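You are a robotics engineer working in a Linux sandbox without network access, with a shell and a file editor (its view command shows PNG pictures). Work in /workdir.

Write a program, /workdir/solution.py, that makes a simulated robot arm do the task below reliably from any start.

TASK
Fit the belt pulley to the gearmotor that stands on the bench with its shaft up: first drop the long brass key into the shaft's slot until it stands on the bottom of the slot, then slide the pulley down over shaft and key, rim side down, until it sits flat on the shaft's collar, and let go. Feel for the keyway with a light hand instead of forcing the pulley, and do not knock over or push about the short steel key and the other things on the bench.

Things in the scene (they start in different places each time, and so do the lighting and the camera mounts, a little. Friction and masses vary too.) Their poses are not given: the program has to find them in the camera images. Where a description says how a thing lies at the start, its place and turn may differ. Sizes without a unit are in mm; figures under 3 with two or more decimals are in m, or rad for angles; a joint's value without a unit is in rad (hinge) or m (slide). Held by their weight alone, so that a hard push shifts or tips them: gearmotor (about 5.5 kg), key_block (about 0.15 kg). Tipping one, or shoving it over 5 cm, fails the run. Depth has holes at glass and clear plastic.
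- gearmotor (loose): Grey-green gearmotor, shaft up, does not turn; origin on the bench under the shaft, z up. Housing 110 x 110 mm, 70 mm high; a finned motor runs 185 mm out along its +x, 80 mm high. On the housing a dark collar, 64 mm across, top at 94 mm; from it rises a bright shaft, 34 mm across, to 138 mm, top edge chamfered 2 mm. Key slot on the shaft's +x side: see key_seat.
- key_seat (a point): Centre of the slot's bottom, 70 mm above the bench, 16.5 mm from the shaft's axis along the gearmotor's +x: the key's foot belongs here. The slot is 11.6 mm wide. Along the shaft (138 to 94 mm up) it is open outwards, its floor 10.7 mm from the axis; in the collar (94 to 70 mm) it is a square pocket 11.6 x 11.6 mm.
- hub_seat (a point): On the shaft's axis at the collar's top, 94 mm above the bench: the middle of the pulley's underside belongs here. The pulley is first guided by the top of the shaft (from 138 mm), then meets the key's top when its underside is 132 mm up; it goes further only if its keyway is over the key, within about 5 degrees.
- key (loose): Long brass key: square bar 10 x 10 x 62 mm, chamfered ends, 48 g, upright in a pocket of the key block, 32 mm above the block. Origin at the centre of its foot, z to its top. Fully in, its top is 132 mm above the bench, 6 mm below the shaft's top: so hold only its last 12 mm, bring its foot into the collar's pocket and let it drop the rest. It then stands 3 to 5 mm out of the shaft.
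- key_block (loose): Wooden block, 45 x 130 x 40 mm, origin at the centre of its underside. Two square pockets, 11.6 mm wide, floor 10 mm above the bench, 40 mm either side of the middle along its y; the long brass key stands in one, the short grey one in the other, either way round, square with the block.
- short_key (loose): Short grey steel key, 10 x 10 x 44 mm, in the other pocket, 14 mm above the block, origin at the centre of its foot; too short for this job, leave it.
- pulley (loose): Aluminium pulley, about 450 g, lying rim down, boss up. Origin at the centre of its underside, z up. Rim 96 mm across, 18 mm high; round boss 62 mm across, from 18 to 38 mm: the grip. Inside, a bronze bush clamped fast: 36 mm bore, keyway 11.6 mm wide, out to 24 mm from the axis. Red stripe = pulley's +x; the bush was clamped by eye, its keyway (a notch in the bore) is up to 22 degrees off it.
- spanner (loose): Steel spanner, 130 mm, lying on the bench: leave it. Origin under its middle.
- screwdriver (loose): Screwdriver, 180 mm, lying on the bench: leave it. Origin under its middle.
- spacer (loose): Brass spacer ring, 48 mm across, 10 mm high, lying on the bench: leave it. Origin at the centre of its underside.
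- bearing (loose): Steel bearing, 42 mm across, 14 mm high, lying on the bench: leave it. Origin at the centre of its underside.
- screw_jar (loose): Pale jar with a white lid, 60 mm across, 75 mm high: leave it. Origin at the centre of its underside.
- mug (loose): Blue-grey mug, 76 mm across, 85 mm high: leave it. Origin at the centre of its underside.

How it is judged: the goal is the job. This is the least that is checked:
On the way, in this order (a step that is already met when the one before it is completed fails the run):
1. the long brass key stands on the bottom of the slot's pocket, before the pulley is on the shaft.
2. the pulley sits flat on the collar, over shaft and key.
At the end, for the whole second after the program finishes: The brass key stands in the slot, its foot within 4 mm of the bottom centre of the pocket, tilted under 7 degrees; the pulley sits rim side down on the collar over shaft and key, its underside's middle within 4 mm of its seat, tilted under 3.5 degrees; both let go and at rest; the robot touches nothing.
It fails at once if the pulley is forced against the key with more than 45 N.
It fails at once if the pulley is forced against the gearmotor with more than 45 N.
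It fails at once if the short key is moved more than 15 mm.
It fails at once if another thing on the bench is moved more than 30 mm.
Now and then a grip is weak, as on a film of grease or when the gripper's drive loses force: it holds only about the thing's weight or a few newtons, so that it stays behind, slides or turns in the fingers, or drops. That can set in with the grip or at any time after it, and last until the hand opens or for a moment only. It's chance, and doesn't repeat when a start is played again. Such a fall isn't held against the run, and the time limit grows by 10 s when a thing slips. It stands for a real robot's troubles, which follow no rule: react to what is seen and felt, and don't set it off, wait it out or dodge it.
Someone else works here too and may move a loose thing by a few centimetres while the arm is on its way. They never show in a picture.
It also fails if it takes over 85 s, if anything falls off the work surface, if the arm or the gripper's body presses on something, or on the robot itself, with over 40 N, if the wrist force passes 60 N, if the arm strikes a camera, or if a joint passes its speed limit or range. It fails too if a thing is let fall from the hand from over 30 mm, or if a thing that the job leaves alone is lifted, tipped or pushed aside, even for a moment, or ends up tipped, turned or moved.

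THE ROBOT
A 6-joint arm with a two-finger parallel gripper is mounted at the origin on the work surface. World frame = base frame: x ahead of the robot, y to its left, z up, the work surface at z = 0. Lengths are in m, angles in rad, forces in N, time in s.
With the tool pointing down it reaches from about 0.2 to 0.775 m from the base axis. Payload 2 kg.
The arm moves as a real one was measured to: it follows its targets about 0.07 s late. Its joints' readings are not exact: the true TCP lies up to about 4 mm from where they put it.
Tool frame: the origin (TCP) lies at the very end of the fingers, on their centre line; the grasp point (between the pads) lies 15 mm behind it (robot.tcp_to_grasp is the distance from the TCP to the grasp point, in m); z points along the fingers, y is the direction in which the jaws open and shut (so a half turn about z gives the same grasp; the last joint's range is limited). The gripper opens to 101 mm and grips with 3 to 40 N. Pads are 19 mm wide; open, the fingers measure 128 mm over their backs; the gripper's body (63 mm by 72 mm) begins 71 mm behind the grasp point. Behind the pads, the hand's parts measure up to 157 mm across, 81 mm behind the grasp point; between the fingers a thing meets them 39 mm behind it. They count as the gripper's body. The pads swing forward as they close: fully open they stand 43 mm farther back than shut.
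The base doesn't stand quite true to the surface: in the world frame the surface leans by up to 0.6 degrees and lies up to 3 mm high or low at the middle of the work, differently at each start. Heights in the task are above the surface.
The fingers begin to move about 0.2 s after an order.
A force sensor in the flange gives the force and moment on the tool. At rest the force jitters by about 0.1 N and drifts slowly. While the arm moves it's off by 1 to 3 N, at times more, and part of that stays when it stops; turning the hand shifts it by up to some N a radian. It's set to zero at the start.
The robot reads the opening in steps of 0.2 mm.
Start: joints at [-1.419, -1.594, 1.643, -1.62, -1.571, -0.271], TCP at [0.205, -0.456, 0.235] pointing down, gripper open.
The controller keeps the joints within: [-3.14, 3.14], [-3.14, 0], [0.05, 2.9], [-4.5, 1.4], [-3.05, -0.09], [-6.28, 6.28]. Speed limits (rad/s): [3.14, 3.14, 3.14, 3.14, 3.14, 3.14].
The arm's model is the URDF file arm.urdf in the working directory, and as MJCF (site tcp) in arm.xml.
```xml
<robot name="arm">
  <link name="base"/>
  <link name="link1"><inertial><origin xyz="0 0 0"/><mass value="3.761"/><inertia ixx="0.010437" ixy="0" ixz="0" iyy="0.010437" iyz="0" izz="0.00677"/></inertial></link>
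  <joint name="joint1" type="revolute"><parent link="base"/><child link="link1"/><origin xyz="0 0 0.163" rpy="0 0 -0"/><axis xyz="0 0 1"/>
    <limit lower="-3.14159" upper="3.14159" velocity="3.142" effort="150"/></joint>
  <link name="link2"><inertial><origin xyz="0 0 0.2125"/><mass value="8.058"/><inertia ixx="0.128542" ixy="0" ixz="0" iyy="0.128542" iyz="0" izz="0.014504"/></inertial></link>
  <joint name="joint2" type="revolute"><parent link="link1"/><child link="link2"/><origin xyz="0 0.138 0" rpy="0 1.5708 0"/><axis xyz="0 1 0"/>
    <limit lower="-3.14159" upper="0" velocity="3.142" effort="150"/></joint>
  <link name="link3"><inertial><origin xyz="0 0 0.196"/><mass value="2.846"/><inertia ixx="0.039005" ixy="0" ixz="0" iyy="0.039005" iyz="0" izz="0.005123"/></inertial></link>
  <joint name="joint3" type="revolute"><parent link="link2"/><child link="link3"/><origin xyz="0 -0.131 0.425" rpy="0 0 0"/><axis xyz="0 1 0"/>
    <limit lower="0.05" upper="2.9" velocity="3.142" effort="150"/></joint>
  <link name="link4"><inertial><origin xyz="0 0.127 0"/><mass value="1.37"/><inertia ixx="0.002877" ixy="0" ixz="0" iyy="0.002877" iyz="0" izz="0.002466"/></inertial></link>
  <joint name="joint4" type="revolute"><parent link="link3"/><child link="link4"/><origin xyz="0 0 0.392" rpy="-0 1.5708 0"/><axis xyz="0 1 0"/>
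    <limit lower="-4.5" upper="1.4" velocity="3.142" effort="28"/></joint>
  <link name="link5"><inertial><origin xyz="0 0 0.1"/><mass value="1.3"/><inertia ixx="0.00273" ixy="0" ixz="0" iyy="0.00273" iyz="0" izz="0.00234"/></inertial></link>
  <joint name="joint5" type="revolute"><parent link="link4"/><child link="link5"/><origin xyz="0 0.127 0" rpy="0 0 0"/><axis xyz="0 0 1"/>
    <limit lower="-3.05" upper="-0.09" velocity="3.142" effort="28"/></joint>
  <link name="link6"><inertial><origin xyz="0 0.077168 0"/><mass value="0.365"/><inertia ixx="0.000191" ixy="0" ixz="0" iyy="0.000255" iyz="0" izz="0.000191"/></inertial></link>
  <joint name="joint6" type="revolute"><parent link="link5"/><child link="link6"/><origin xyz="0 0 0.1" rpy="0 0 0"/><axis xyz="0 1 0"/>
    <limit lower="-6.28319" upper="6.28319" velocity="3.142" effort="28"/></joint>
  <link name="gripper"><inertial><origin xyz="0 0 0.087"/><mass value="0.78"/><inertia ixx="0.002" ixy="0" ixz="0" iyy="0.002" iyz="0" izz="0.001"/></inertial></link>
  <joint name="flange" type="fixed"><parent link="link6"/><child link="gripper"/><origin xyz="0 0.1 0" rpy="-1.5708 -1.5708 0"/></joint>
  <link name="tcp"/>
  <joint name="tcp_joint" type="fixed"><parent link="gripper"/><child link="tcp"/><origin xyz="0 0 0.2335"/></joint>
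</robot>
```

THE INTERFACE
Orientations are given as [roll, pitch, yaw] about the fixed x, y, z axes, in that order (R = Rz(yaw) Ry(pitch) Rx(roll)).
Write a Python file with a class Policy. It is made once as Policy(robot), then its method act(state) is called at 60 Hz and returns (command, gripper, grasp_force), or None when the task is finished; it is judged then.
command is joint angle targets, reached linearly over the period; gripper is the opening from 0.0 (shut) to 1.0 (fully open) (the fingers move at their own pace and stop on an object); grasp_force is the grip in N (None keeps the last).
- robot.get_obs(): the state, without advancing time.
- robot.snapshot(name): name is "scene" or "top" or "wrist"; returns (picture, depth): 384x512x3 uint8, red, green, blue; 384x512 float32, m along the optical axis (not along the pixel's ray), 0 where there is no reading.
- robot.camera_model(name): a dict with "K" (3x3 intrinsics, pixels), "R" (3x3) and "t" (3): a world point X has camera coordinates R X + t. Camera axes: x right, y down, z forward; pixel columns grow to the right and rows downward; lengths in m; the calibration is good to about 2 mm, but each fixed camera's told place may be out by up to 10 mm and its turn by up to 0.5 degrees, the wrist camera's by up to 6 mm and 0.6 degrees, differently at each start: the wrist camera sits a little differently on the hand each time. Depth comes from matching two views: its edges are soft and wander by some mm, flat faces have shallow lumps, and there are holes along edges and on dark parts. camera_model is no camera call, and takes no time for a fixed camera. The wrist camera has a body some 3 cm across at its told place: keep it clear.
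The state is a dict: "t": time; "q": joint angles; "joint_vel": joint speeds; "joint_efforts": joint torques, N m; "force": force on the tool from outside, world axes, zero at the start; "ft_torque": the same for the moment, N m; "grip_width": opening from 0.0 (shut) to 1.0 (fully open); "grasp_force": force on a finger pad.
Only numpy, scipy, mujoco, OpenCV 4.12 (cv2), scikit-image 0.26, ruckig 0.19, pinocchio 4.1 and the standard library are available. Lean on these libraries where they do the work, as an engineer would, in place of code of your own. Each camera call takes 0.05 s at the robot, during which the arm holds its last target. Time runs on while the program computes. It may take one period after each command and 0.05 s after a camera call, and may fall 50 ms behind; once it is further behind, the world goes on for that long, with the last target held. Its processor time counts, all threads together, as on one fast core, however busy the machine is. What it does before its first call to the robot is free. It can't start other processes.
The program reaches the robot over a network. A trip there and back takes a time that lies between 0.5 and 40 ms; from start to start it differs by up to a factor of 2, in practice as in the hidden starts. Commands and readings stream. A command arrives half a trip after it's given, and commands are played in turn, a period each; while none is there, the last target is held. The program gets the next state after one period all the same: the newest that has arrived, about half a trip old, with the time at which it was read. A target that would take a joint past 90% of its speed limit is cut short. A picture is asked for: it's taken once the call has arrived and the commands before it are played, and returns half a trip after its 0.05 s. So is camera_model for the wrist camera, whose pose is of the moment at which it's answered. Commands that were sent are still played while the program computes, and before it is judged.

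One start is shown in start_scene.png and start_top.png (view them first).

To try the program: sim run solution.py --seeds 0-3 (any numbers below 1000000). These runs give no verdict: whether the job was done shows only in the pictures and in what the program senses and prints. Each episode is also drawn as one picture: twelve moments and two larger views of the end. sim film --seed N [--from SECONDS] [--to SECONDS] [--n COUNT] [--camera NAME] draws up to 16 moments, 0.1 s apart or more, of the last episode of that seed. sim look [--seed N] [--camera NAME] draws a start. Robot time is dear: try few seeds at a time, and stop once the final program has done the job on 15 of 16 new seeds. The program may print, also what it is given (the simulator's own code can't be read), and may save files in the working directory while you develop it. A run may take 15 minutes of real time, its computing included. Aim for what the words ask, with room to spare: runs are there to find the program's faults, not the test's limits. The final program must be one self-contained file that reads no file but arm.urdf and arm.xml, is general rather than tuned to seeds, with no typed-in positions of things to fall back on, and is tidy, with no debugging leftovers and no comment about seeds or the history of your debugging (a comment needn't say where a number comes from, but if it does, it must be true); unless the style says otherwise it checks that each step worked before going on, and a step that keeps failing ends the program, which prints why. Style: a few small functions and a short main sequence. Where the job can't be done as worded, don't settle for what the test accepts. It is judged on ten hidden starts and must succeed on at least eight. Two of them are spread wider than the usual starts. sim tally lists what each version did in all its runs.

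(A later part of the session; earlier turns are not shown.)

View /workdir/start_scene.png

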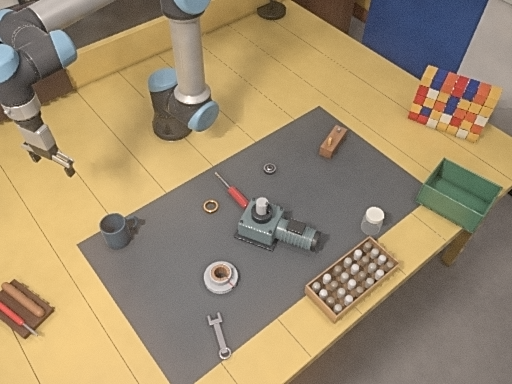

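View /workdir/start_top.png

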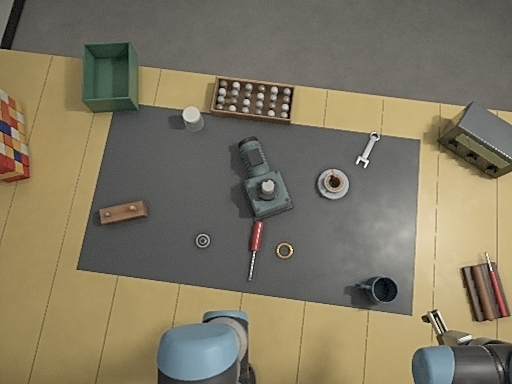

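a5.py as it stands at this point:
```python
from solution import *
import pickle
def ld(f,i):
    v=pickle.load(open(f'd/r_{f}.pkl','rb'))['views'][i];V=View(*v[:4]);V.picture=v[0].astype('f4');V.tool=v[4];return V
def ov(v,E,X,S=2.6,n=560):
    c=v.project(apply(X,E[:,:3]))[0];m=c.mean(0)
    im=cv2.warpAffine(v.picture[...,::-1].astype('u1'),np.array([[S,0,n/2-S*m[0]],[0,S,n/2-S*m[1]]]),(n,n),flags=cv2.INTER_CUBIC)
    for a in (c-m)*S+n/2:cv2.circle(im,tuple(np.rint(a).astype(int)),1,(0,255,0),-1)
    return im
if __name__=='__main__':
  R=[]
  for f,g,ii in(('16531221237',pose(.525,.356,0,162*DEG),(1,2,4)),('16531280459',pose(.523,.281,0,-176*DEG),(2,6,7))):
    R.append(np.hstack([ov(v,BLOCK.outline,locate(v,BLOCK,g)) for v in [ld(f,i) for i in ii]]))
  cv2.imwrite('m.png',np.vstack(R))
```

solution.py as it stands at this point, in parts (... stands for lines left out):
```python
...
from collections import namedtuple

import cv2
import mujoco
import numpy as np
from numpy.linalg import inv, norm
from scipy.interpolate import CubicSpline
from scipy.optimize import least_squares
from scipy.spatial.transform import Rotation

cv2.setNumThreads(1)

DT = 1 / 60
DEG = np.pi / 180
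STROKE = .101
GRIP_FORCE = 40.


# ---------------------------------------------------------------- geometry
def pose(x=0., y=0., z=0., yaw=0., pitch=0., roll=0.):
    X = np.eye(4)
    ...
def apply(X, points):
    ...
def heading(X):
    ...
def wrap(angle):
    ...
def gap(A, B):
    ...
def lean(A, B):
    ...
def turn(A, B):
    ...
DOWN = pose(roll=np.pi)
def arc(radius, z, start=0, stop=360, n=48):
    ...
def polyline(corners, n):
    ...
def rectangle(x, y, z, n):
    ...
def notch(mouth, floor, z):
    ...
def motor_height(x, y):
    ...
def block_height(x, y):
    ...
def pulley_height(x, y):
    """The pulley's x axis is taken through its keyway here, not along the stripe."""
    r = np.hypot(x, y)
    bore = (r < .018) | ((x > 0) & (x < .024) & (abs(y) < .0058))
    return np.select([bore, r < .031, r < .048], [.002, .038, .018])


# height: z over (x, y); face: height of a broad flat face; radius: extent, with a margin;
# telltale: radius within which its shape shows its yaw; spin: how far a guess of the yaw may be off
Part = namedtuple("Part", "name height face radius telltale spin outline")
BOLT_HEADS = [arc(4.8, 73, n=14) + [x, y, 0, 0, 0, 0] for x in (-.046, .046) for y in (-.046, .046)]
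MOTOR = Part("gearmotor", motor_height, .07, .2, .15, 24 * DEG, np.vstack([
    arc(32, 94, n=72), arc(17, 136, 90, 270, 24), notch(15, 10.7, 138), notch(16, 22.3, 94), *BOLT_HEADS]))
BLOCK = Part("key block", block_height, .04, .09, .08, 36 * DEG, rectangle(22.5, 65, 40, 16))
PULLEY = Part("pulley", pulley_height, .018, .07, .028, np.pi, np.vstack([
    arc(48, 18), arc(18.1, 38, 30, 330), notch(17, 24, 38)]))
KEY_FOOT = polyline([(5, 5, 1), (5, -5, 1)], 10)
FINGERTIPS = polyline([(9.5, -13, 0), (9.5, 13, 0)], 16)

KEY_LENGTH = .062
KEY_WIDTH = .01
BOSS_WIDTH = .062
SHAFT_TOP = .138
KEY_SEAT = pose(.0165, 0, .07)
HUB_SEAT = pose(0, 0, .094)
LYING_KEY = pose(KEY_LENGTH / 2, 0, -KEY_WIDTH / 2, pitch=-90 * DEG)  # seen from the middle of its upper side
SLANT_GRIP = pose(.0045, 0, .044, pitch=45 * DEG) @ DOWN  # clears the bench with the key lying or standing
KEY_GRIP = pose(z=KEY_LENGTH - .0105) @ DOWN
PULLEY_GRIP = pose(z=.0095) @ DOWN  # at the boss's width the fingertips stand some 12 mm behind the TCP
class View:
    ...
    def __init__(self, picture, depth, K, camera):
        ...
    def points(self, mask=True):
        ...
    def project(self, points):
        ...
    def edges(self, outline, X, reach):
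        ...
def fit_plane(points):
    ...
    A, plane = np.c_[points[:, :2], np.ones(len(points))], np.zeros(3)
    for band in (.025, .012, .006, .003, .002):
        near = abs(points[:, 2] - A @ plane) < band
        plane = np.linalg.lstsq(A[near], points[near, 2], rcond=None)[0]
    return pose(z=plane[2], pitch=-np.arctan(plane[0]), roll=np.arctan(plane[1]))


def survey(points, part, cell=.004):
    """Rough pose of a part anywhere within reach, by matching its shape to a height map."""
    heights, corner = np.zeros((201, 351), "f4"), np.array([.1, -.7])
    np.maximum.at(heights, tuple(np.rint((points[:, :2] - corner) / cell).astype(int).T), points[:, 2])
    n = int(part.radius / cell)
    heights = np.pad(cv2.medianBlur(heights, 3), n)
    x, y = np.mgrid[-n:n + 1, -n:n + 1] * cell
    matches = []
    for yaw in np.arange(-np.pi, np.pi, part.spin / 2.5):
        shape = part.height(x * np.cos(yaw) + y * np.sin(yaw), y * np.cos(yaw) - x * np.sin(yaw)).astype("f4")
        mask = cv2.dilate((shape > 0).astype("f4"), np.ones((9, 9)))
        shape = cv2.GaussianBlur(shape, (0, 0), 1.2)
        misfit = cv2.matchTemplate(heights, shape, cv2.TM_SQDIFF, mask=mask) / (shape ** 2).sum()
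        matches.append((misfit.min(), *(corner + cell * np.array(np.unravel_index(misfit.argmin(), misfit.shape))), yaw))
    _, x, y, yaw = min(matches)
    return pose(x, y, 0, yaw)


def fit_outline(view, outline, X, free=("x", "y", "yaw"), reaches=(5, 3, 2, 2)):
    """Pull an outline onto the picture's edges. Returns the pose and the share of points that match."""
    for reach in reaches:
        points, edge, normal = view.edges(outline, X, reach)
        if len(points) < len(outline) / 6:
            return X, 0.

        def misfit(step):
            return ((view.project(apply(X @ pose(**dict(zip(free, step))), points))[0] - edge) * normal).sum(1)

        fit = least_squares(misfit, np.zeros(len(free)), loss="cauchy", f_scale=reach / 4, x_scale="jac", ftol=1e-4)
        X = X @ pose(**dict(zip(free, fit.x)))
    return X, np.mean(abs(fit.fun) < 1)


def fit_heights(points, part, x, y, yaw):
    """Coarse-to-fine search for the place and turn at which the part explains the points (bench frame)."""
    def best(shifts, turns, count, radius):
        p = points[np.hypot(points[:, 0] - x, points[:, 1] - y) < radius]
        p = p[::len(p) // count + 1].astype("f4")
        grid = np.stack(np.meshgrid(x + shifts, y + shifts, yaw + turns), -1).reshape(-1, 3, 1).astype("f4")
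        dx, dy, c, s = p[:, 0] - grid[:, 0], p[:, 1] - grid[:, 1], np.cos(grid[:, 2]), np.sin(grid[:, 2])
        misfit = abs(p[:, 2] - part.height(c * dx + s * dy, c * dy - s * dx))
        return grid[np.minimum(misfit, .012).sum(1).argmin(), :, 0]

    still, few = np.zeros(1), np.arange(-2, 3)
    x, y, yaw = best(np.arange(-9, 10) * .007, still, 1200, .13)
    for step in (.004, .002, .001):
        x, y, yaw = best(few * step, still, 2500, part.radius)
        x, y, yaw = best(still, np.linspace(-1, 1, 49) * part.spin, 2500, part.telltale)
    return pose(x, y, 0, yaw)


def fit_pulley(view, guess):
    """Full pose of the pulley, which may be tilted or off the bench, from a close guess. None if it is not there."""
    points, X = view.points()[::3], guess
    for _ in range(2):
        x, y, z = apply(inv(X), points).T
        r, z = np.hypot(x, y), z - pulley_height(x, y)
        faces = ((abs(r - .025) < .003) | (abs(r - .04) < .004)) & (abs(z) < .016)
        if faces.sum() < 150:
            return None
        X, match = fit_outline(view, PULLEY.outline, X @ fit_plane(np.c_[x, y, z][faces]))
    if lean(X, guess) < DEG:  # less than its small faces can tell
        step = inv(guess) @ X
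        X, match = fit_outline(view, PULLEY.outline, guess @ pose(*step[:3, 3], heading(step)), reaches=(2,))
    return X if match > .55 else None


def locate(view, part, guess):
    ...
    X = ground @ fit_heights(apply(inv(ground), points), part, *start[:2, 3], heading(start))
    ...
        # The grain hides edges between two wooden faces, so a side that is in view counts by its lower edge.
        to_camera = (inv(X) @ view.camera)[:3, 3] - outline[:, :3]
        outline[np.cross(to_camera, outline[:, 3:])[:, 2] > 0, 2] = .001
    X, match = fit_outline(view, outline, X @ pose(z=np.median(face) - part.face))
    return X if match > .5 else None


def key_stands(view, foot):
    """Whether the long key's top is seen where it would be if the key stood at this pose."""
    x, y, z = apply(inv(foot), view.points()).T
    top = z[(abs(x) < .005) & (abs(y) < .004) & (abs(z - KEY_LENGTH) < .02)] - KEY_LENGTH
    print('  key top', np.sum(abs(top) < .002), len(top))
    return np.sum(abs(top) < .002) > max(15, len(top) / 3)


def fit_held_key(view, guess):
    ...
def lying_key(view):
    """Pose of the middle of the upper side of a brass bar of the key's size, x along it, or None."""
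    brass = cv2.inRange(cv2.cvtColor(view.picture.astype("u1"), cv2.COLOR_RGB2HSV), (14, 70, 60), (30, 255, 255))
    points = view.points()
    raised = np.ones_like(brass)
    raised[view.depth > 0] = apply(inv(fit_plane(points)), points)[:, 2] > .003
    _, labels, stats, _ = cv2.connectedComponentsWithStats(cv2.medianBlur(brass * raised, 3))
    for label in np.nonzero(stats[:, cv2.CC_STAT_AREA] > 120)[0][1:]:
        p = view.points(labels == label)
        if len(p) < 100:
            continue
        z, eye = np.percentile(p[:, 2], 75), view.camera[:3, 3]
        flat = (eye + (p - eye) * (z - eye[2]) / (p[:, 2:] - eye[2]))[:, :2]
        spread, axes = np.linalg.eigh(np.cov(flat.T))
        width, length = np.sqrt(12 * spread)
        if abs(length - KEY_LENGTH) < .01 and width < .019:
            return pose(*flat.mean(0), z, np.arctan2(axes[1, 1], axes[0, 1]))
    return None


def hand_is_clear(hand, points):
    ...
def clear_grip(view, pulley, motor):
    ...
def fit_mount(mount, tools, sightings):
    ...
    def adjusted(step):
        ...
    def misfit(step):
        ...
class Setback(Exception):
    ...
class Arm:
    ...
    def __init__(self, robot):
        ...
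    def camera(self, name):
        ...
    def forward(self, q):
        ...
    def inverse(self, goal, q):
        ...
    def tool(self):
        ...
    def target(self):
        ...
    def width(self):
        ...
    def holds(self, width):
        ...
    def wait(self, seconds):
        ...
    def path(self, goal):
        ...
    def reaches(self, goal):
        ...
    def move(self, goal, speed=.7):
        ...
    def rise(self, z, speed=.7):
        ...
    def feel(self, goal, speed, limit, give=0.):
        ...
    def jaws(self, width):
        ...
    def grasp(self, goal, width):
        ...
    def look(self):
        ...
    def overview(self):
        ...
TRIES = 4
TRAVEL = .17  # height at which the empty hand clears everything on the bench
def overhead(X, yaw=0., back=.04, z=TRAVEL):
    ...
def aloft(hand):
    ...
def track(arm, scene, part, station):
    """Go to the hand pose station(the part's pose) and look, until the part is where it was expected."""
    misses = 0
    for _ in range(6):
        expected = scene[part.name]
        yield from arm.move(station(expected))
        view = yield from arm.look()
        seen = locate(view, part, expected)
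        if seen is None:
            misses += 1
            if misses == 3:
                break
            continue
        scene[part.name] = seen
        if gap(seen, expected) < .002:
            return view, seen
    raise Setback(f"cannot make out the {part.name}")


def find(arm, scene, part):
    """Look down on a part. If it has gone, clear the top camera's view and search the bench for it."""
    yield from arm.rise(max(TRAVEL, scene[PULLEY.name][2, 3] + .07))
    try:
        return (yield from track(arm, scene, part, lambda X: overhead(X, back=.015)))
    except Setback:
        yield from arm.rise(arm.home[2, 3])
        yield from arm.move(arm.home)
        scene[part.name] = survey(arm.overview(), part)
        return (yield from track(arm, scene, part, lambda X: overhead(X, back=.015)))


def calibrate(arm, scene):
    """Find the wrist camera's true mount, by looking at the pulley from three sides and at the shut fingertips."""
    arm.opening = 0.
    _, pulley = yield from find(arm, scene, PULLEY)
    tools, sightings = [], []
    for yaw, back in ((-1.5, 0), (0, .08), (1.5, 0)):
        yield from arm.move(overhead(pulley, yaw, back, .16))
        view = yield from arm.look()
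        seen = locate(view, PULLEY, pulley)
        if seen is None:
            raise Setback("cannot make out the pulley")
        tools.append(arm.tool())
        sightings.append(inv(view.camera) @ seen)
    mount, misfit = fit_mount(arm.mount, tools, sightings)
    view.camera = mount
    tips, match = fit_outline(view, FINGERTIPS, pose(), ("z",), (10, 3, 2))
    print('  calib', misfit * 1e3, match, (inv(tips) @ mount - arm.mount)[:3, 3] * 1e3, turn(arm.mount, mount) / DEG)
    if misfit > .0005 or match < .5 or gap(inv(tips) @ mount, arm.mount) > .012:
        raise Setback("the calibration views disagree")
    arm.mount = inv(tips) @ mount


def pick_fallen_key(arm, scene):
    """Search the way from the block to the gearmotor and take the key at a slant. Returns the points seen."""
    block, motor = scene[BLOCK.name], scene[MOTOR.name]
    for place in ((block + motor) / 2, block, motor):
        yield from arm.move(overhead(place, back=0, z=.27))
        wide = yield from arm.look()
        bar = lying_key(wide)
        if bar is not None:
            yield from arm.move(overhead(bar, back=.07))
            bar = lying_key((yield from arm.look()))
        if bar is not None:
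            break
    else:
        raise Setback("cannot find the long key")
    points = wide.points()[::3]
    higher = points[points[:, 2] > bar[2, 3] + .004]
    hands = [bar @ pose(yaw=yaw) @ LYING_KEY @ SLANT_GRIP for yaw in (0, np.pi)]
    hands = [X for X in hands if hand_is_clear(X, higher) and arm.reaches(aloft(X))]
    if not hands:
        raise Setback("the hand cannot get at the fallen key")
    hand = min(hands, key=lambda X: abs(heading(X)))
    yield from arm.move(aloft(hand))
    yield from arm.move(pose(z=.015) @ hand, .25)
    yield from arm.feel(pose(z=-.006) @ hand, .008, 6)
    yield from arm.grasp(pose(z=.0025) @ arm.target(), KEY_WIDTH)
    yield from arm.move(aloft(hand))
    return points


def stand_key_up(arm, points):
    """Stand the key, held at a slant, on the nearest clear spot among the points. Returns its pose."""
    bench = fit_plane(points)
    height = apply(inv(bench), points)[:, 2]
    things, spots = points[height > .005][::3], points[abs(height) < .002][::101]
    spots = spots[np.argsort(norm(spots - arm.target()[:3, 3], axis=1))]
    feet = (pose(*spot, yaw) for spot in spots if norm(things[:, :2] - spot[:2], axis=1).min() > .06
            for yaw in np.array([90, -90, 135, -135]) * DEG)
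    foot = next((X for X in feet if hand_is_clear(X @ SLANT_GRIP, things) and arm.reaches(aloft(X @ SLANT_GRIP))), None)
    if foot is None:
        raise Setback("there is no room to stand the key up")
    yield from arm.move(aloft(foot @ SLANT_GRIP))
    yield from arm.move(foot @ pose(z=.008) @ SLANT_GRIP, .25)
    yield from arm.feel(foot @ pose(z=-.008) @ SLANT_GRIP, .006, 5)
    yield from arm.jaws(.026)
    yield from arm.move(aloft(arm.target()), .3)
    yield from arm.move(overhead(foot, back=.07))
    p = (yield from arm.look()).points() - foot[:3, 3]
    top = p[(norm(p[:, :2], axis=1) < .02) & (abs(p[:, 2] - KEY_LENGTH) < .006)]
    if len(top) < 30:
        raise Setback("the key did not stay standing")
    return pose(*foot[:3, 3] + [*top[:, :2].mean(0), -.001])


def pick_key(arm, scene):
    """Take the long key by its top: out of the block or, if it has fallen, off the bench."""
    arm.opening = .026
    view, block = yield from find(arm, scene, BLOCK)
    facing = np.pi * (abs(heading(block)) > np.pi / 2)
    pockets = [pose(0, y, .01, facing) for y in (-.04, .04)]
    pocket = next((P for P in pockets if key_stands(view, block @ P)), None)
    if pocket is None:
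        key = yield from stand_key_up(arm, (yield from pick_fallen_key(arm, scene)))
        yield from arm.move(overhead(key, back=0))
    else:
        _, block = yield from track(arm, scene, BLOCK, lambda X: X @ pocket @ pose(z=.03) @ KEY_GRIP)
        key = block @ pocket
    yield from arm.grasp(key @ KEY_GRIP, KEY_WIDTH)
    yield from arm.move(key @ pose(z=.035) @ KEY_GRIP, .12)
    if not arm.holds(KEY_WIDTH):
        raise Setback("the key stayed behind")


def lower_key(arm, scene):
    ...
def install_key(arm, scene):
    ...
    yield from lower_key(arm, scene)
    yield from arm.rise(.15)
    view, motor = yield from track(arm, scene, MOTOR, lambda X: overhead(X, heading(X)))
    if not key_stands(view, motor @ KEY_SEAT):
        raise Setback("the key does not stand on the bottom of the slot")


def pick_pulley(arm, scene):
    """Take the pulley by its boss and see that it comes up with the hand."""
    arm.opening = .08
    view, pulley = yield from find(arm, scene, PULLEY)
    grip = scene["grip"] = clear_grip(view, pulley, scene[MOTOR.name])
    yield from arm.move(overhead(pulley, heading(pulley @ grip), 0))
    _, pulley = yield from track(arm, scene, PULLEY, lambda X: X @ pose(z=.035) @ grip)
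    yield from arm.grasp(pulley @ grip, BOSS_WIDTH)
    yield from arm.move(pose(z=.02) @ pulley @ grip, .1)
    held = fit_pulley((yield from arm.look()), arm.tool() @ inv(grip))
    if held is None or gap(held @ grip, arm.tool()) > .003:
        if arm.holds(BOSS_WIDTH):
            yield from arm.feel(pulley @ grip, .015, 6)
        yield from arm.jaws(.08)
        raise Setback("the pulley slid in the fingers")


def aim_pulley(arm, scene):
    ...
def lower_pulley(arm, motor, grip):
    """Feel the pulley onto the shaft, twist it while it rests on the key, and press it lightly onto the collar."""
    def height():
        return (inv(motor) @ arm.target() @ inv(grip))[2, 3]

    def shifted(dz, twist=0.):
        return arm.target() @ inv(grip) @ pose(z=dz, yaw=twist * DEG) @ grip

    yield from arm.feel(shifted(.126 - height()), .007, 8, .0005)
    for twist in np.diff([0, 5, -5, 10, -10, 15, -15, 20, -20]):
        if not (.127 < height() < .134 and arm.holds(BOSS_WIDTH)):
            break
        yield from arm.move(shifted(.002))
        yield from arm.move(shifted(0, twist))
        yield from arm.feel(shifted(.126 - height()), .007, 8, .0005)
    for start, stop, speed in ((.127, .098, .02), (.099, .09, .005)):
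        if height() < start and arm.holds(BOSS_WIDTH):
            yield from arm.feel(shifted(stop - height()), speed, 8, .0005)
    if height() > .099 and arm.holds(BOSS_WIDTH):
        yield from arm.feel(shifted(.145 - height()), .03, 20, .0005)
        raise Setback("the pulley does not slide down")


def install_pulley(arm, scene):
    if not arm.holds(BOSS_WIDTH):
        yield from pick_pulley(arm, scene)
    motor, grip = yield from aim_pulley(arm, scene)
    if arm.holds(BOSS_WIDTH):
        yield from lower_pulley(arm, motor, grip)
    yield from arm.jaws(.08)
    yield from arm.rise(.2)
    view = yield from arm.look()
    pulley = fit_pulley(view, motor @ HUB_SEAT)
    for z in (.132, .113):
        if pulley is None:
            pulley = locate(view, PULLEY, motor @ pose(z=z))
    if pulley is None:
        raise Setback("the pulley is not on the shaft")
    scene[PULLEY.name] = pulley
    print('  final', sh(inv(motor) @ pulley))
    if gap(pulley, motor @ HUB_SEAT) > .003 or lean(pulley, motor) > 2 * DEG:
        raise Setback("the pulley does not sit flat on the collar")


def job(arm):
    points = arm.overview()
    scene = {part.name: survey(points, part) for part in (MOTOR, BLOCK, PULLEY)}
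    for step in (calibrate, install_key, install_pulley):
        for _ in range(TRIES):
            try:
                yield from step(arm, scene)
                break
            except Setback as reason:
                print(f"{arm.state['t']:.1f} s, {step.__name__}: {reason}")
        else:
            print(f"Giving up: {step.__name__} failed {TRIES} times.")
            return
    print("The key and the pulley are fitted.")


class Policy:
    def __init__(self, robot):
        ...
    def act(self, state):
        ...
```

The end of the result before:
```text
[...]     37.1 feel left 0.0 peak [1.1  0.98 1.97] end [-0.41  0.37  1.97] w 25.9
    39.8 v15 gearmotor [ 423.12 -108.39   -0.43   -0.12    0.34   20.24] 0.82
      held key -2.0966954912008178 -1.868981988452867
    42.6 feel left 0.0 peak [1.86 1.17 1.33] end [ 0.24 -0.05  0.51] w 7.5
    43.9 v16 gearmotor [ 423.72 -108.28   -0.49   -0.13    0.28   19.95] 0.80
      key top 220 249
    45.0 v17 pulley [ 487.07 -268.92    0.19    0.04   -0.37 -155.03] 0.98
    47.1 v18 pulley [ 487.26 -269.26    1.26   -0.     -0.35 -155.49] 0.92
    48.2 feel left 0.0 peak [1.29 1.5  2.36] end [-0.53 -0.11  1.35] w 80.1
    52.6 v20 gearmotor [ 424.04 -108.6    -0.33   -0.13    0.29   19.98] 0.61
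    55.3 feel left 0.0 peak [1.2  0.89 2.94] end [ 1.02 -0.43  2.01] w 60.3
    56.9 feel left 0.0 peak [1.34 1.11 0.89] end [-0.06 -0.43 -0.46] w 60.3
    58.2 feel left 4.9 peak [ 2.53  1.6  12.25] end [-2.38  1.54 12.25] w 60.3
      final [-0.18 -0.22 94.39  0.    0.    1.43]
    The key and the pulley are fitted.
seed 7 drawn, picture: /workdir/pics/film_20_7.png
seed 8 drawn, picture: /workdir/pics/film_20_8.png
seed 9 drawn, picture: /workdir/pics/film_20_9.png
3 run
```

```bash
cd /workdir; cat > a7.py <<'E'
from a5 import *
np.set_printoptions(precision=2,suppress=True,linewidth=150)
R=[]
for f in('16841993847','16841447098','16841748748'):
    w,c=ld(f,12),ld(f,13);bar=lying_key(c);print(bar[:3,3]*1e3,heading(bar)/DEG)
    P=w.points()[::3];H=P[P[:,2]>bar[2,3]+.004]
    for y in(0,np.pi):
        X=bar@pose(yaw=y)@LYING_KEY@SLANT_GRIP;print(hand_is_clear(X,H),hand_is_clear(X,H[H[:,2]<.15]))
    R.append(np.vstack([w.picture,c.picture])[...,::-1])
cv2.imwrite('m.png',np.hstack(R))
E
python a7.py
```

View /workdir/m.png

```text
[599.83 140.61  13.51] 165.2029753695026
False False
False False
[524.62  83.92  10.58] 77.00390025281028
False False
False True
[551.3  127.84   8.17] 63.962465319795236
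True True
True True
[ WARN:0@0.684] global loadsave.cpp:1063 imwrite_ Unsupported depth image for selected encoder is fallbacked to CV_8U.
```

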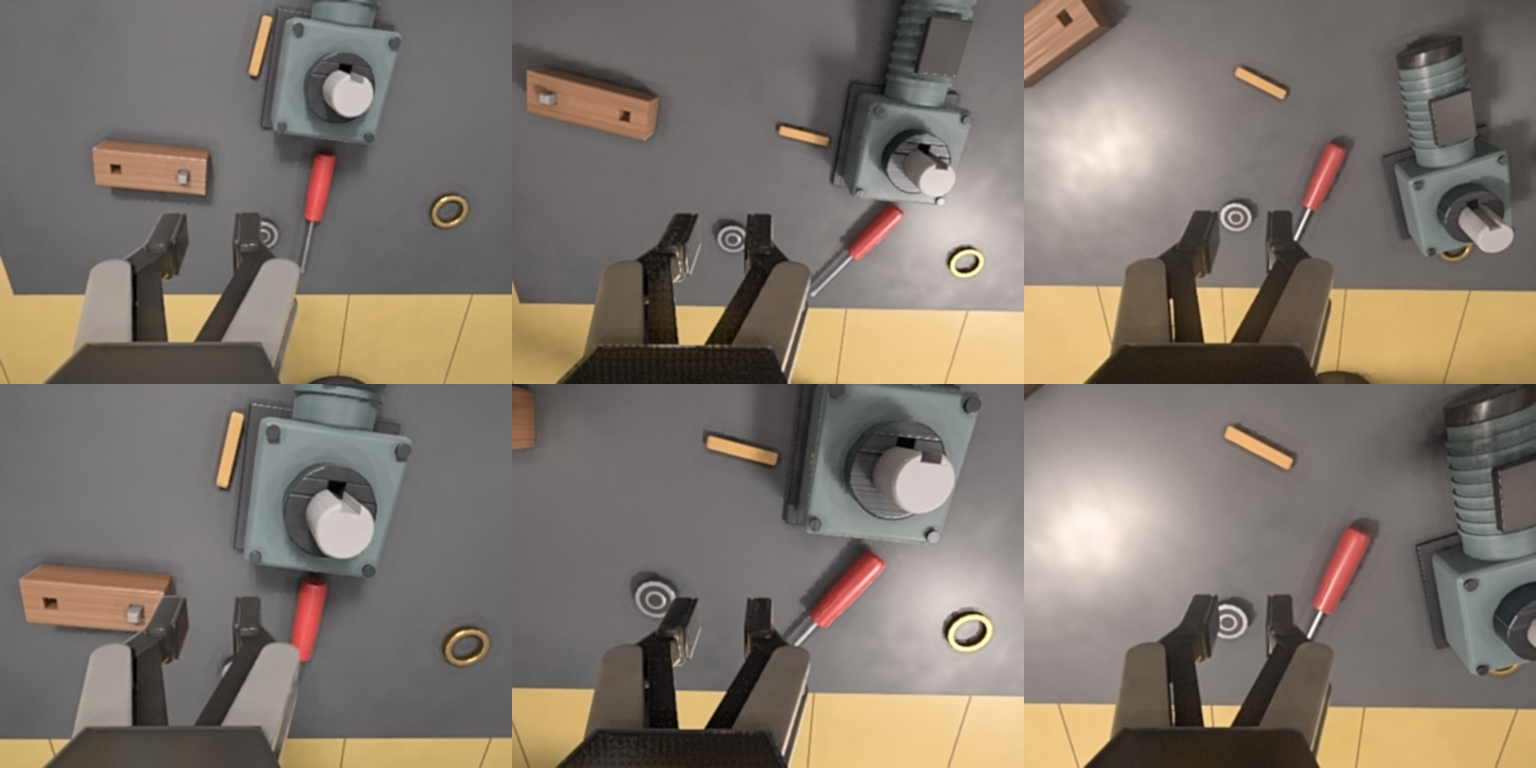

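```bash
cd /workdir; python - <<'E'
s=open('solution.py').read()
def rep(a,b):
    global s
    assert a in s,a;s=s.replace(a,b)
rep("    points = wide.points()[::3]\n","    points = wide.points(wide.depth > .23)[::3]  # without the hand itself\n")
rep("pose(z=.015) @ hand, .25)\n    yield from arm.feel(pose(z=-.006) @ hand, .008, 6)","pose(z=.016) @ hand, .25)\n    yield from arm.feel(pose(z=.003) @ hand, .015, 6)\n    yield from arm.feel(pose(z=-.006) @ hand, .005, 5)")
rep("    p = (yield from arm.look()).points() - foot[:3, 3]\n","    view = yield from arm.look()\n    p = apply(inv(foot), view.points())\n")
rep("    return pose(*foot[:3, 3] + [*top[:, :2].mean(0), -.001])\n",
"""    key, _ = fit_outline(view, KEY_TOP, foot @ pose(*top[:, :2].mean(0), -.001), ("x", "y"), (3, 2))
    return key @ pose(yaw=-np.pi / 2 * np.round(heading(key) / (np.pi / 2)))
""")
rep("KEY_FOOT = ","KEY_TOP = rectangle(5, 5, 61, 6)\nKEY_FOOT = ")
rep("overhead(foot, back=.07)","overhead(foot, back=.085)")
rep("overhead(key, back=0)","overhead(key, heading(key), 0)")
rep("max(15, len(top) / 3)","max(25, len(top) / 4)")
rep("    print('  key top', np.sum(abs(top) < .002), len(top))\n","    print('  key top', np.sum(abs(top) < .002), len(top))\n")
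rep("and width < .019:","and width < .017:")
open('solution.py','w').write(s)
E
(cat solution.py hooks.py; cat <<'E'
_lp=lower_pulley;_ap=aim_pulley
def lower_pulley(arm,motor,grip):
    yield from arm.move(arm.target()@pose(yaw=11*DEG));yield from _lp(arm,motor,grip)
def aim_pulley(arm,scene):
    scene[MOTOR.name]=pose(.015,.02)@scene[MOTOR.name];return (yield from _ap(arm,scene))
E
) > dev.py; sim run dev.py --seeds 10 | grep -v "key block"
(cat solution.py hooks.py inj_key.py; echo "WID,ZZ,DELAY=.062,.02,.45") > dev.py; sim run dev.py --seeds 11| grep -v "key block"
(cat solution.py hooks.py; cat <<'E'
_lp=lower_pulley;_n=[]
def lower_pulley(arm,motor,grip):
    if not _n:
        _n.append(1);yield from arm.move(arm.target()@pose(yaw=15*DEG));arm.opening=.066;yield from arm.wait(.3);arm.opening=.052
        yield from arm.wait(.3);return
    yield from _lp(arm,motor,grip)
E
) > dev.py; sim run dev.py --seeds 12| grep -v "key block"
```

```text
seed 10: ran (40.78 s, 0.47 s of it while the program computed)
  peaks (forces smoothed over 0.04 s; joint_speed as a share of its limit): {'wrist_N': 7.94, 'joint_speed': 0.72}
  printed:
    d/r_17027428191.pkl
    1.8 v0 pulley [ 574.33 -347.57    0.07   -0.26    0.61  -91.35] 1.00
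    2.2 v1 pulley [ 574.31 -347.67    0.11   -0.25    0.63  -91.15] 0.99
    3.8 v2 pulley [ 583.93 -349.18    0.17    0.06    0.19  -91.51] 1.00
    5.4 v3 pulley [ 574.   -348.36   -0.3    -0.23    0.61  -91.28] 1.00
    6.8 v4 pulley [ 571.96 -357.07    0.09   -0.64    0.34  -90.97] 0.99
      calib 0.13805899265262322 0.9375 [ 4.72  2.94 -1.26] [-0.36 -0.08 -0.58]
      key top 75 121
    11.8 feel left 0.0 peak [1.07 0.67 2.44] end [ 0.06 -0.15  1.39] w 25.9
    15.0 v8 gearmotor [ 653.27 -134.68    1.64    0.12    0.38  -13.9 ] 0.85
    15.5 v9 gearmotor [ 653.36 -134.49    1.66    0.13    0.37  -13.76] 0.85
      held key 0.26674698748358155 0.10133714156024265
    18.3 feel left 0.0 peak [1.04 1.39 1.31] end [-0.24  0.12  0.68] w 7.2
    19.6 v10 gearmotor [ 653.44 -134.9     1.39    0.14    0.4   -13.49] 0.81
      key top 197 281
    20.8 v11 pulley [ 578.24 -353.63    1.35   -0.34    0.25  -90.58] 0.99
    21.2 v12 pulley [ 578.24 -353.58    1.39   -0.33    0.25  -91.51] 1.00
    22.7 v13 pulley [ 578.51 -353.87    1.12   -0.39    0.28  -90.79] 1.00
    23.8 feel left 0.0 peak [0.78 1.05 1.97] end [-0.1  -0.26  0.9 ] w 80.1
    26.7 v15 gearmotor [ 658.86 -131.41    1.53    0.07    0.4   -19.63] 0.65
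    27.4 v16 gearmotor [ 653.31 -135.11    1.49    0.12    0.34  -13.72] 0.79
    27.9 v17 gearmotor [ 653.71 -135.04    1.42    0.12    0.32  -13.81] 0.78
    31.0 feel left 4.3 peak [0.88 0.96 8.31] end [-0.1   0.59  8.25] w 60.3
    32.3 feel left 3.5 peak [1.24 0.72 8.03] end [ 0.89 -0.72  8.  ] w 60.3
    33.6 feel left 3.2 peak [0.89 0.44 8.  ] end [-0.23  0.2   7.79] w 60.3
    35.1 feel left 0.0 peak [0.61 1.06 1.48] end [-0.22  0.26 -0.88] w 60.3
    36.7 feel left 0.0 peak [1.38 1.29 0.88] end [ 0.4  -0.43  0.31] w 60.3
    38.1 feel left 3.3 peak [3.   1.58 8.81] end [-1.65  1.1   8.31] w 60.3
      final [-0.52  0.16 94.15  0.    0.   -0.69]
    The key and the pulley are fitted.
seed 10 drawn, picture: /workdir/pics/film_21_10.png
1 run
seed 11: ran (43.51 s, 0.52 s of it while the program computed)
  peaks (forces smoothed over 0.04 s; joint_speed as a share of its limit): {'wrist_N': 9.52, 'joint_speed': 0.72}
  printed:
    d/r_17087369651.pkl
    1.6 v0 pulley [ 482.34 -361.8    -1.1     0.03   -0.68  -67.03] 1.00
    2.0 v1 pulley [ 482.29 -361.79   -1.03    0.03   -0.68  -67.1 ] 0.99
    3.6 v2 pulley [ 485.08 -354.1    -1.02   -0.19   -0.16  -66.89] 0.97
    5.2 v3 pulley [ 482.13 -362.51   -1.37    0.05   -0.71  -67.61] 0.92
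    6.6 v4 pulley [ 489.72 -364.73   -0.93    0.63   -0.5   -66.94] 1.00
      calib 0.15853372919477637 1.0 [ 5.65 -0.9  -0.68] [ 0.44 -0.   -0.67]
      key top 0 47
      key top 71 115
    11.9 feel left 0.0 peak [1.38 1.   2.91] end [-0.02  0.13  1.96] w 25.9
    14.5 v8 gearmotor [592.01  23.86  -1.06   0.06  -0.3  -34.22] 0.83
    14.9 v9 gearmotor [591.93  24.07  -1.1    0.05  -0.3  -34.33] 0.80
      held key 0.0951222842992221 0.24715959693411005
    17.7 feel left 0.0 peak [2.07 2.18 1.24] end [ 0.5  -0.5  -0.16] w 7.2
    19.0 v10 gearmotor [592.12  24.01  -1.4    0.08  -0.31 -33.87] 0.73
      key top 190 254
    20.6 v11 pulley [ 487.66 -359.2    -0.14    0.18   -0.23  -66.85] 0.99
    21.1 v12 pulley [ 487.72 -359.11   -0.16    0.17   -0.22  -66.53] 1.00
    22.4 v13 pulley [ 487.91 -359.57   -0.54    0.16   -0.2   -66.41] 0.99
    23.5 feel left 0.0 peak [1.04 1.48 2.26] end [0.35 0.23 1.97] w 80.1
    inject 24.7667
    26.5 v15 gearmotor [592.03  23.7   -1.26  -0.01  -0.33 -33.25] 0.79
    27.8 v16 pulley None 0.62
    27.8 v16 pulley None 0.67
    27.8 s, install_pulley: the pulley is not on the shaft
    29.1 v17 pulley [ 473.9  -357.6    -0.16    0.17   -0.23  -66.23] 1.00
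    29.6 v18 pulley [ 473.84 -357.55   -0.31    0.17   -0.23  -66.45] 1.00
    30.9 v19 pulley [ 474.23 -357.89   -0.59    0.18   -0.22  -66.41] 0.99
    32.0 feel left 0.0 peak [1.62 1.08 2.37] end [1.13 0.09 1.35] w 80.1
    35.1 v21 gearmotor [591.68  24.04  -1.32  -0.02  -0.34 -33.48] 0.77
    37.8 feel left 0.0 peak [0.98 1.13 3.58] end [0.55 0.14 2.99] w 60.3
    39.4 feel left 0.0 peak [0.91 0.9  1.41] end [-0.28 -0.13 -0.03] w 60.3
    40.8 feel left 3.4 peak [1.38 0.83 8.87] end [-0.93  0.06  8.16] w 60.3
      final [-0.61  0.04 94.13  0.    0.   -0.55]
    The key and the pulley are fitted.
seed 11 drawn, picture: /workdir/pics/film_22_11.png
1 run
seed 12: ran (51.54 s, 0.67 s of it while the program computed)
  peaks (forces smoothed over 0.04 s; joint_speed as a share of its limit): {'wrist_N': 8.93, 'joint_speed': 0.72}
  printed:
    d/r_17143453498.pkl
    1.6 v0 pulley [ 471.72 -422.15    7.69    0.41    0.18 -105.71] 0.98
    2.0 v1 pulley [ 471.7  -422.11    7.76    0.42    0.18 -105.62] 0.95
    3.5 v2 pulley [ 472.25 -426.3     7.78    0.83    0.03 -105.38] 0.89
    5.2 v3 pulley [ 471.57 -423.29    7.52    0.44    0.15 -105.1 ] 1.00
    6.6 v4 pulley [ 467.25 -422.35    7.79    0.21   -0.15 -104.86] 1.00
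      calib 0.144571784287786 0.9375 [-1.67 -0.71  3.7 ] [-0.3   0.01 -0.93]
      key top 97 137
    11.9 feel left 0.0 peak [0.93 1.75 2.76] end [0.24 0.99 1.55] w 25.9
    15.1 v8 gearmotor [600.73 -48.31   2.97   0.07  -0.52 -33.86] 0.77
    15.5 v9 gearmotor [600.89 -48.35   2.91   0.05  -0.53 -33.51] 0.73
      held key 0.5844164380566024 0.03778511901830761
    18.3 feel left 0.0 peak [1.28 1.23 2.22] end [-0.06 -0.05  1.31] w 7.2
    19.6 v10 gearmotor [601.07 -48.41   2.62   0.06  -0.54 -33.56] 0.75
      key top 228 314
    21.2 v11 pulley [ 469.69 -424.52    3.85    0.43   -0.1  -104.75] 0.96
    21.6 v12 pulley [ 469.65 -424.53    3.91    0.44   -0.1  -104.46] 0.94
    23.0 v13 pulley [ 469.87 -424.78    3.95    0.45   -0.02 -104.63] 0.98
    24.1 feel left 0.0 peak [1.29 0.59 1.28] end [0.35 0.08 0.26] w 80.1
    27.2 v15 gearmotor [600.78 -48.18   2.87  -0.    -0.55 -33.97] 0.94
      final [  4.08   4.61 108.84   7.3  -14.94  13.13]
    29.7 s, install_pulley: the pulley does not sit flat on the collar
    30.7 v17 pulley None 0.53
    31.1 v18 pulley None 0.52
    31.6 v19 pulley None 0.43
    35.3 v20 pulley None 0.52
    35.7 v21 pulley None 0.00
    36.2 v22 pulley [577.49 -49.    18.54   7.51  25.64 166.33] 0.57
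    37.0 v23 pulley None 0.57
    37.0 s, install_pulley: cannot make out the pulley
    37.4 v24 pulley None 0.57
    37.9 v25 pulley None 0.57
    38.3 v26 pulley None 0.57
    42.1 v27 pulley None 0.54
    42.5 v28 pulley None 0.54
    43.0 v29 pulley None 0.54
    43.0 s, install_pulley: cannot make out the pulley
    43.6 v30 pulley None 0.54
    44.0 v31 pulley None 0.54
    44.5 v32 pulley None 0.54
    48.4 v33 pulley None 0.00
    48.8 v34 pulley [ 572.46  -45.37   15.17   37.68    6.88 -131.72] 0.57
    49.6 v35 pulley None 0.57
    50.1 v36 pulley None 0.57
    50.1 s, install_pulley: cannot make out the pulley
    Giving up: install_pulley failed 4 times.
seed 12 drawn, picture: /workdir/pics/film_23_12.png
1 run
```

```bash
cd /workdir; cat > a7.py <<'E'
from a5 import *
cv2.imwrite('m.png',np.hstack([ld('17143453498',i).picture[...,::-1].astype('u1') for i in(16,17,22)]))
E
python a7.py
```

View /workdir/m.png

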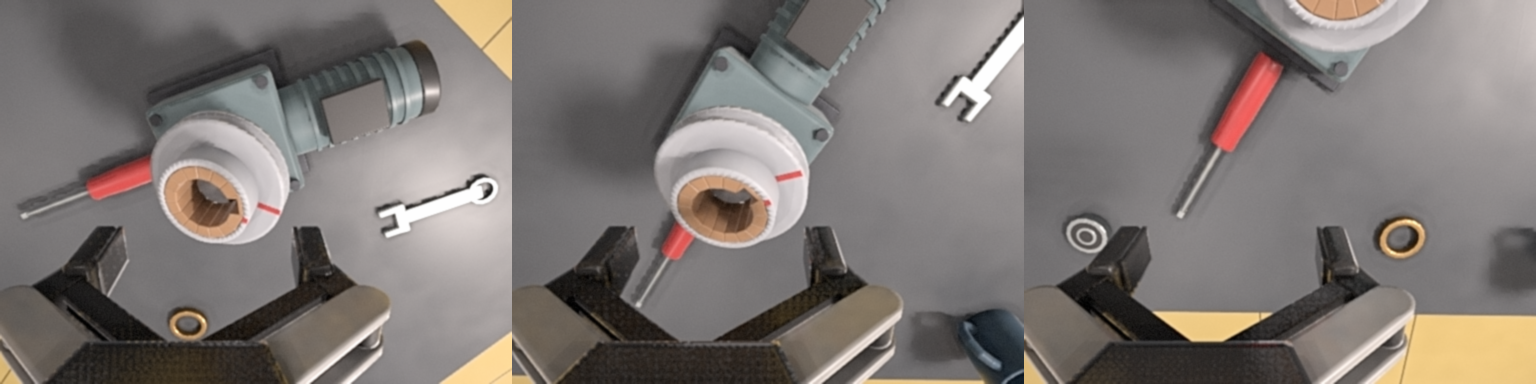

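```bash
cd /workdir; python - <<'E'
s=open('solution.py').read()
def cut(a,b,new):
    global s
    i=s.index(a);j=s.index(b,i) if b else len(s);s=s[:i]+new+s[j:]
def rep(a,b):
    global s
    assert a in s,a;s=s.replace(a,b)
rep("    return X, np.mean(abs(fit.fun) < 1)\n","""    points, edge, _ = view.edges(outline, X, 5)
    return X, np.mean(norm(view.project(apply(X, points))[0] - edge, axis=1) < 1.1)
""")
cut("def fit_heights(","    def best",'''def fit_heights(points, part, ground, guess):
    """Coarse-to-fine search for the place and turn on the ground plane at which the part explains the points."""
    points, guess = apply(inv(ground), points), inv(ground) @ guess
    x, y, yaw = *guess[:2, 3], heading(guess)

''')
rep("part.telltale)\n    return pose(x, y, 0, yaw)","part.telltale)\n    return ground @ pose(x, y, 0, yaw)")
rep("def survey(",'''def broadest_face(points):
    """Frame on the plane, at any height and up to 45 degrees off level, that holds the most points."""
    a, b, c = np.random.default_rng(0).choice(points, (3, 300))
    normals = np.cross(b - a, c - a)
    normals *= np.sign(normals[:, 2:]) / (norm(normals, axis=1, keepdims=True) + 1e-12)
    support = (abs(points @ normals.T - (a * normals).sum(1)) < .001).sum(0) * (normals[:, 2] > .7)
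    origin, (nx, ny, nz) = a[support.argmax()], normals[support.argmax()]
    return pose(*origin, pitch=np.arctan2(nx, nz), roll=-np.arcsin(ny))


def survey(''')
cut("    return X if match > .55","def key_stands",'''    STAT[:] = match, np.mean(abs(z[faces]) < .002)
    return X if match > .5 and np.mean(abs(z[faces]) < .002) > .5 else None


def locate_pulley(view, guess):
    """Pose of the pulley within some cm of the guess, flat on the bench or perched on something, or None."""
    points = view.points()[::3]
    grounds = [fit_plane(points)]
    near = points[norm(points[:, :2] - guess[:2, 3], axis=1) < .045]
    if len(near):
        grounds += [broadest_face(near) @ pose(z=-face) for face in (.018, .038)]
    fits = (fit_pulley(view, fit_heights(points, PULLEY, ground, guess)) for ground in grounds)
    return next((X for X in fits if X is not None), None)


def locate(view, part, guess):
    """Pose of a part that stands within some cm of the guess, or None."""
    if part is PULLEY:
        return locate_pulley(view, guess)
    points = view.points()[::3]
    X = fit_heights(points, part, fit_plane(points), guess)
    x, y, z = apply(inv(X), points).T
    face = z[(part.height(x, y) == part.face) & (abs(z - part.face) < .005)]
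    if len(face) < 300:
        return None
    outline = part.outline.copy()
    if part is BLOCK:
        # The grain hides edges between two wooden faces, so a side that is in view counts by its lower edge.
        to_camera = (inv(X) @ view.camera)[:3, 3] - outline[:, :3]
        outline[np.cross(to_camera, outline[:, 3:])[:, 2] > 0, 2] = .001
    X, match = fit_outline(view, outline, X @ pose(z=np.median(face) - part.face))
    STAT[:] = match, len(face)
    return X if match > .4 else None


''')
cut("    for z in (.132, .113):","    if pulley is None:\n        raise Setback(\"the pulley is not on","    if pulley is None:\n        pulley = locate(view, PULLEY, motor @ HUB_SEAT)\n")
rep("DT = 1 / 60","STAT=[0,0]\nDT = 1 / 60")
open('solution.py','w').write(s)
E
cat > a8.py <<'E'
from a5 import *
np.set_printoptions(precision=2,suppress=True,linewidth=170)
def sh(X):return None if X is None else np.r_[X[:3,3]*1e3,Rotation.from_matrix(X[:3,:3]).as_euler('xyz',degrees=True)]
for i in(16,17,18,19,20,22,23,27):
    v=ld('17143453498',i);print(i,sh(locate(v,PULLEY,pose(.601,-.048,.097,-.58))),np.array(STAT),sh(fit_pulley(v,pose(.601,-.048,.097,-.58))),np.array(STAT))
for f in '16531280459 16531390049 16531374359 17027428191 17087369651 17143453498'.split():
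    o=[]
    g=ld(f,6).tool@DOWN;g=pose(*g[:2,3],0,heading(ld(f,7).tool))
    for i in(5,7):locate(ld(f,i),BLOCK,g);o+=STAT
    t=ld(f,9).tool;g=pose(*t[:2,3],0,heading(t))
    for i in(9,15,10):m=locate(ld(f,i),MOTOR,g);o+=STAT
    t=ld(f,13).tool;g=pose(*t[:2,3])
    for i in(11,13):p=locate(ld(f,i),PULLEY,g);o+=STAT
    for i in(14,15):v=ld(f,i);fit_pulley(v,v.tool@inv(t)@p@pose(z=.035));o+=STAT
    fit_pulley(ld(f,-1),m@HUB_SEAT);o+=STAT
    print(' '.join('%.2f'%x if x<2 else '%d'%x for x in o))
E
python a8.py
```

```text
16 [600.88 -48.14 128.69   7.78 -17.69 -49.92] [0.91 0.97] None [0.33 0.08]
17 [600.97 -48.31 128.55   7.75 -17.69 -49.86] [0.97 0.96] None [0.17 0.09]
18 [600.99 -48.32 128.63   7.74 -17.71 -49.89] [0.94 0.96] None [0.21 0.07]
19 [ 600.95  -48.24  128.56   10.14   16.61 -173.26] [0.71 0.96] None [0.22 0.08]
20 [ 600.96  -48.68  127.82   15.68    9.98 -145.99] [0.72 0.95] None [0.72 0.95]
22 None [0.   0.97] None [0.   0.97]
23 [600.99 -48.16 128.41   7.84 -17.59 -49.56] [0.85 0.97] None [0.41 0.04]
27 [600.36 -48.12 127.69   3.05 -18.4  -38.18] [0.64 0.94] None [0.11 0.09]
0.93 2287 0.80 3477 0.73 2515 0.81 2105 0.67 4110 0.89 0.94 0.84 0.95 0.87 0.92 0.83 0.92 0.71 0.93
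0.84 2269 0.82 3305 0.84 2423 0.69 2109 0.77 4155 0.98 0.94 0.96 0.95 0.92 0.92 0.90 0.92 0.73 0.93
0.82 2331 0.84 3522 0.83 2535 0.77 2257 0.71 4351 0.98 0.96 0.96 0.96 0.86 0.91 0.79 0.91 0.67 0.94
0.80 2212 1.00 3247 0.79 2402 0.64 755 0.70 3978 0.99 0.94 0.99 0.95 0.92 0.91 0.91 0.91 0.73 0.94
0.86 2271 0.77 3301 0.66 2412 0.73 3108 0.63 3888 0.99 0.95 0.98 0.95 0.92 0.91 0.26 0.15 0.73 0.95
1.00 2232 0.97 3376 0.64 2456 0.76 2078 0.63 4270 0.91 0.96 0.94 0.95 0.95 0.92 0.80 0.92 0.21 0.07
```

```bash
cd /workdir; python - <<'E'
s=open('solution.py').read()
def cut(a,b,new):
    global s
    i=s.index(a);j=s.index(b,i) if b else len(s);s=s[:i]+new+s[j:]
def rep(a,b):
    global s
    assert a in s,a;s=s.replace(a,b)
rep("def locate_pulley(",'''def keyway_angle(view, pulley):
    """The direction, from the pose's x axis, in which the top of the bush is missing."""
    angles = np.arange(0, 360, 2) * DEG
    ring = np.vstack([arc(radius, 38, 0, 358, len(angles))[:, :3] for radius in (20, 21, 22)])
    pixel, depth = view.project(apply(pulley, ring))
    seen = cv2.remap(view.depth, pixel[None].astype("f4"), None, cv2.INTER_NEAREST)[0]
    sunk = np.where(seen > 0, np.clip(seen - depth, 0, .01), .005).reshape(3, -1).sum(0)
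    return angles[gaussian_filter1d(sunk, 5, mode="wrap").argmax()]


def locate_pulley(''')
cut("    fits = (fit_pulley(","\n\ndef locate(",'''    for ground in grounds:
        X = fit_pulley(view, fit_heights(points, PULLEY, ground, guess))
        if X is not None:
            return fit_pulley(view, X @ pose(yaw=keyway_angle(view, X)))
    return None
''')
rep("from scipy.optimize","from scipy.ndimage import gaussian_filter1d\nfrom scipy.optimize")
cut("# height: z over","BOLT_HEADS = ",'''# height: z over (x, y); face: height of a broad flat face; radius: extent, with a margin; outline: its visible edges
Part = namedtuple("Part", "name height face radius outline")
''')
rep(".07, .2, .15, 24 * DEG,",".07, .2,");rep(".04, .09, .08, 36 * DEG,",".04, .09,");rep(".018, .07, .028, np.pi,",".018, .07,")
rep("np.arange(-np.pi, np.pi, part.spin / 2.5)","np.arange(-180, 180, 10) * DEG")
rep("np.linspace(-1, 1, 49) * part.spin, 2500, part.telltale","np.arange(-25, 26) * DEG, 2500, part.radius * .8")
cut("def pick_pulley(","    grip = scene[\"grip\"] =",'''def pick_pulley(arm, scene, view, pulley):
    """Take the pulley by its boss and see that it comes up with the hand."""
''')
rep("    yield from arm.move(pose(z=.02) @ pulley @ grip, .1)\n","    left = yield from arm.feel(pose(z=.02) @ pulley @ grip, .03, 20)\n")
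rep("    if held is None or gap(held @ grip, arm.tool()) > .003:","    if left > .001 or held is None or gap(held @ grip, arm.tool()) > .003:")
rep("the pulley slid in the fingers","the pulley did not come up with the hand")
cut("    if height() > .099 and","def job(",'''    # Any lower, and a pulley that has slid down the pads may be home already.
    if height() > .112 and arm.holds(BOSS_WIDTH):
        yield from arm.feel(shifted(.145 - height()), .03, 20, .0005)
        if arm.holds(BOSS_WIDTH):
            raise Setback("the pulley does not slide down")


def is_seated(pulley, motor):
    return gap(pulley, motor @ HUB_SEAT) < .003 and lean(pulley, motor) < 2 * DEG


def install_pulley(arm, scene):
    if not arm.holds(BOSS_WIDTH):
        arm.opening = .08
        view, pulley = yield from find(arm, scene, PULLEY)
        if is_seated(pulley, scene[MOTOR.name]):
            return
        yield from pick_pulley(arm, scene, view, pulley)
    motor, grip = yield from aim_pulley(arm, scene)
    if arm.holds(BOSS_WIDTH):
        yield from lower_pulley(arm, motor, grip)
    yield from arm.jaws(.08)
    yield from arm.rise(.2)
    view = yield from arm.look()
    pulley = fit_pulley(view, motor @ HUB_SEAT)
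    if pulley is None:
        pulley = locate(view, PULLEY, motor @ HUB_SEAT)
    if pulley is None:
        raise Setback("the pulley is not on the shaft")
    scene[PULLEY.name] = pulley
    print('  final', sh(inv(motor) @ pulley))
    if not is_seated(pulley, motor):
        raise Setback("the pulley does not sit flat on the collar")


''')
rep("        scene[part.name] = survey(arm.overview(), part)\n","""        points = arm.overview()
        scene[part.name] = survey(points[norm(points[:, :2] - scene[part.name][:2, 3], axis=1) > .035], part)
""")
rep("search the bench for it.","search the rest of the bench.")
open('solution.py','w').write(s)
E
python a8.py | head -8
cat > a9.py <<'E'
import re,pickle,glob,time
src=open('solution.py').read().replace("    _, x, y, yaw = min(matches)\n","    _, x, y, yaw = min(matches);print('%.2f (%.2f %.2f)'%(_,x,y),end=' ')\n");exec(src)
for f in sorted(glob.glob('d/p1*')):
    im,dep,c,_=pickle.load(open(f,'rb'))['top'];X=np.eye(4);X[:3,:3]=c['R'];X[:3,3]=c['t']
    P=View(im,dep,c['K'],inv(X)).points();P=P[(abs(P[:,0]-.5)<.4)&(abs(P[:,1])<.7)];P=np.c_[P[:,:2],apply(inv(fit_plane(P)),P)[:,2]]
    for p in(MOTOR,BLOCK,PULLEY):
        t=time.process_time();X=survey(P,p);t=time.process_time()-t;Q=P.copy();Q[norm(P[:,:2]-X[:2,3],axis=1)<p.radius,2]=0;survey(Q,p);print('%.2fs'%t,end=' | ')
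    print()
E
python a9.py
```

```text
16 [600.91 -48.16 128.7    7.79 -17.68 -49.96] [0.9  0.97] None [0.33 0.08]
17 [600.96 -48.28 128.55   7.74 -17.7  -49.82] [0.95 0.96] None [0.17 0.09]
18 [601.   -48.32 128.64   7.73 -17.72 -49.84] [0.95 0.96] None [0.21 0.07]
19 None [0.75 0.2 ] None [0.22 0.08]
20 None [0.12 0.98] None [0.12 0.98]
22 None [0.   0.97] None [0.   0.97]
23 [600.99 -48.15 128.41   7.84 -17.59 -49.56] [0.84 0.97] None [0.41 0.04]
27 [599.97 -48.47 127.63  -4.83 -18.02 -13.33] [0.63 0.94] None [0.11 0.09]
0.04 (0.52 0.01) 0.56 (0.85 -0.01) 0.55s | 0.07 (0.61 0.28) 0.25 (0.37 -0.68) 0.24s | 0.09 (0.58 -0.25) 0.49 (0.40 0.04) 0.24s | 
0.10 (0.63 -0.07) 0.59 (0.85 0.12) 0.55s | 0.09 (0.51 0.23) 0.31 (0.82 -0.02) 0.24s | 0.12 (0.52 -0.40) 0.50 (0.43 0.05) 0.23s | 
0.06 (0.56 0.16) 0.57 (0.84 0.12) 0.56s | 0.07 (0.41 0.36) 0.16 (0.35 -0.68) 0.24s | 0.10 (0.43 -0.32) 0.56 (0.47 0.07) 0.23s |
```

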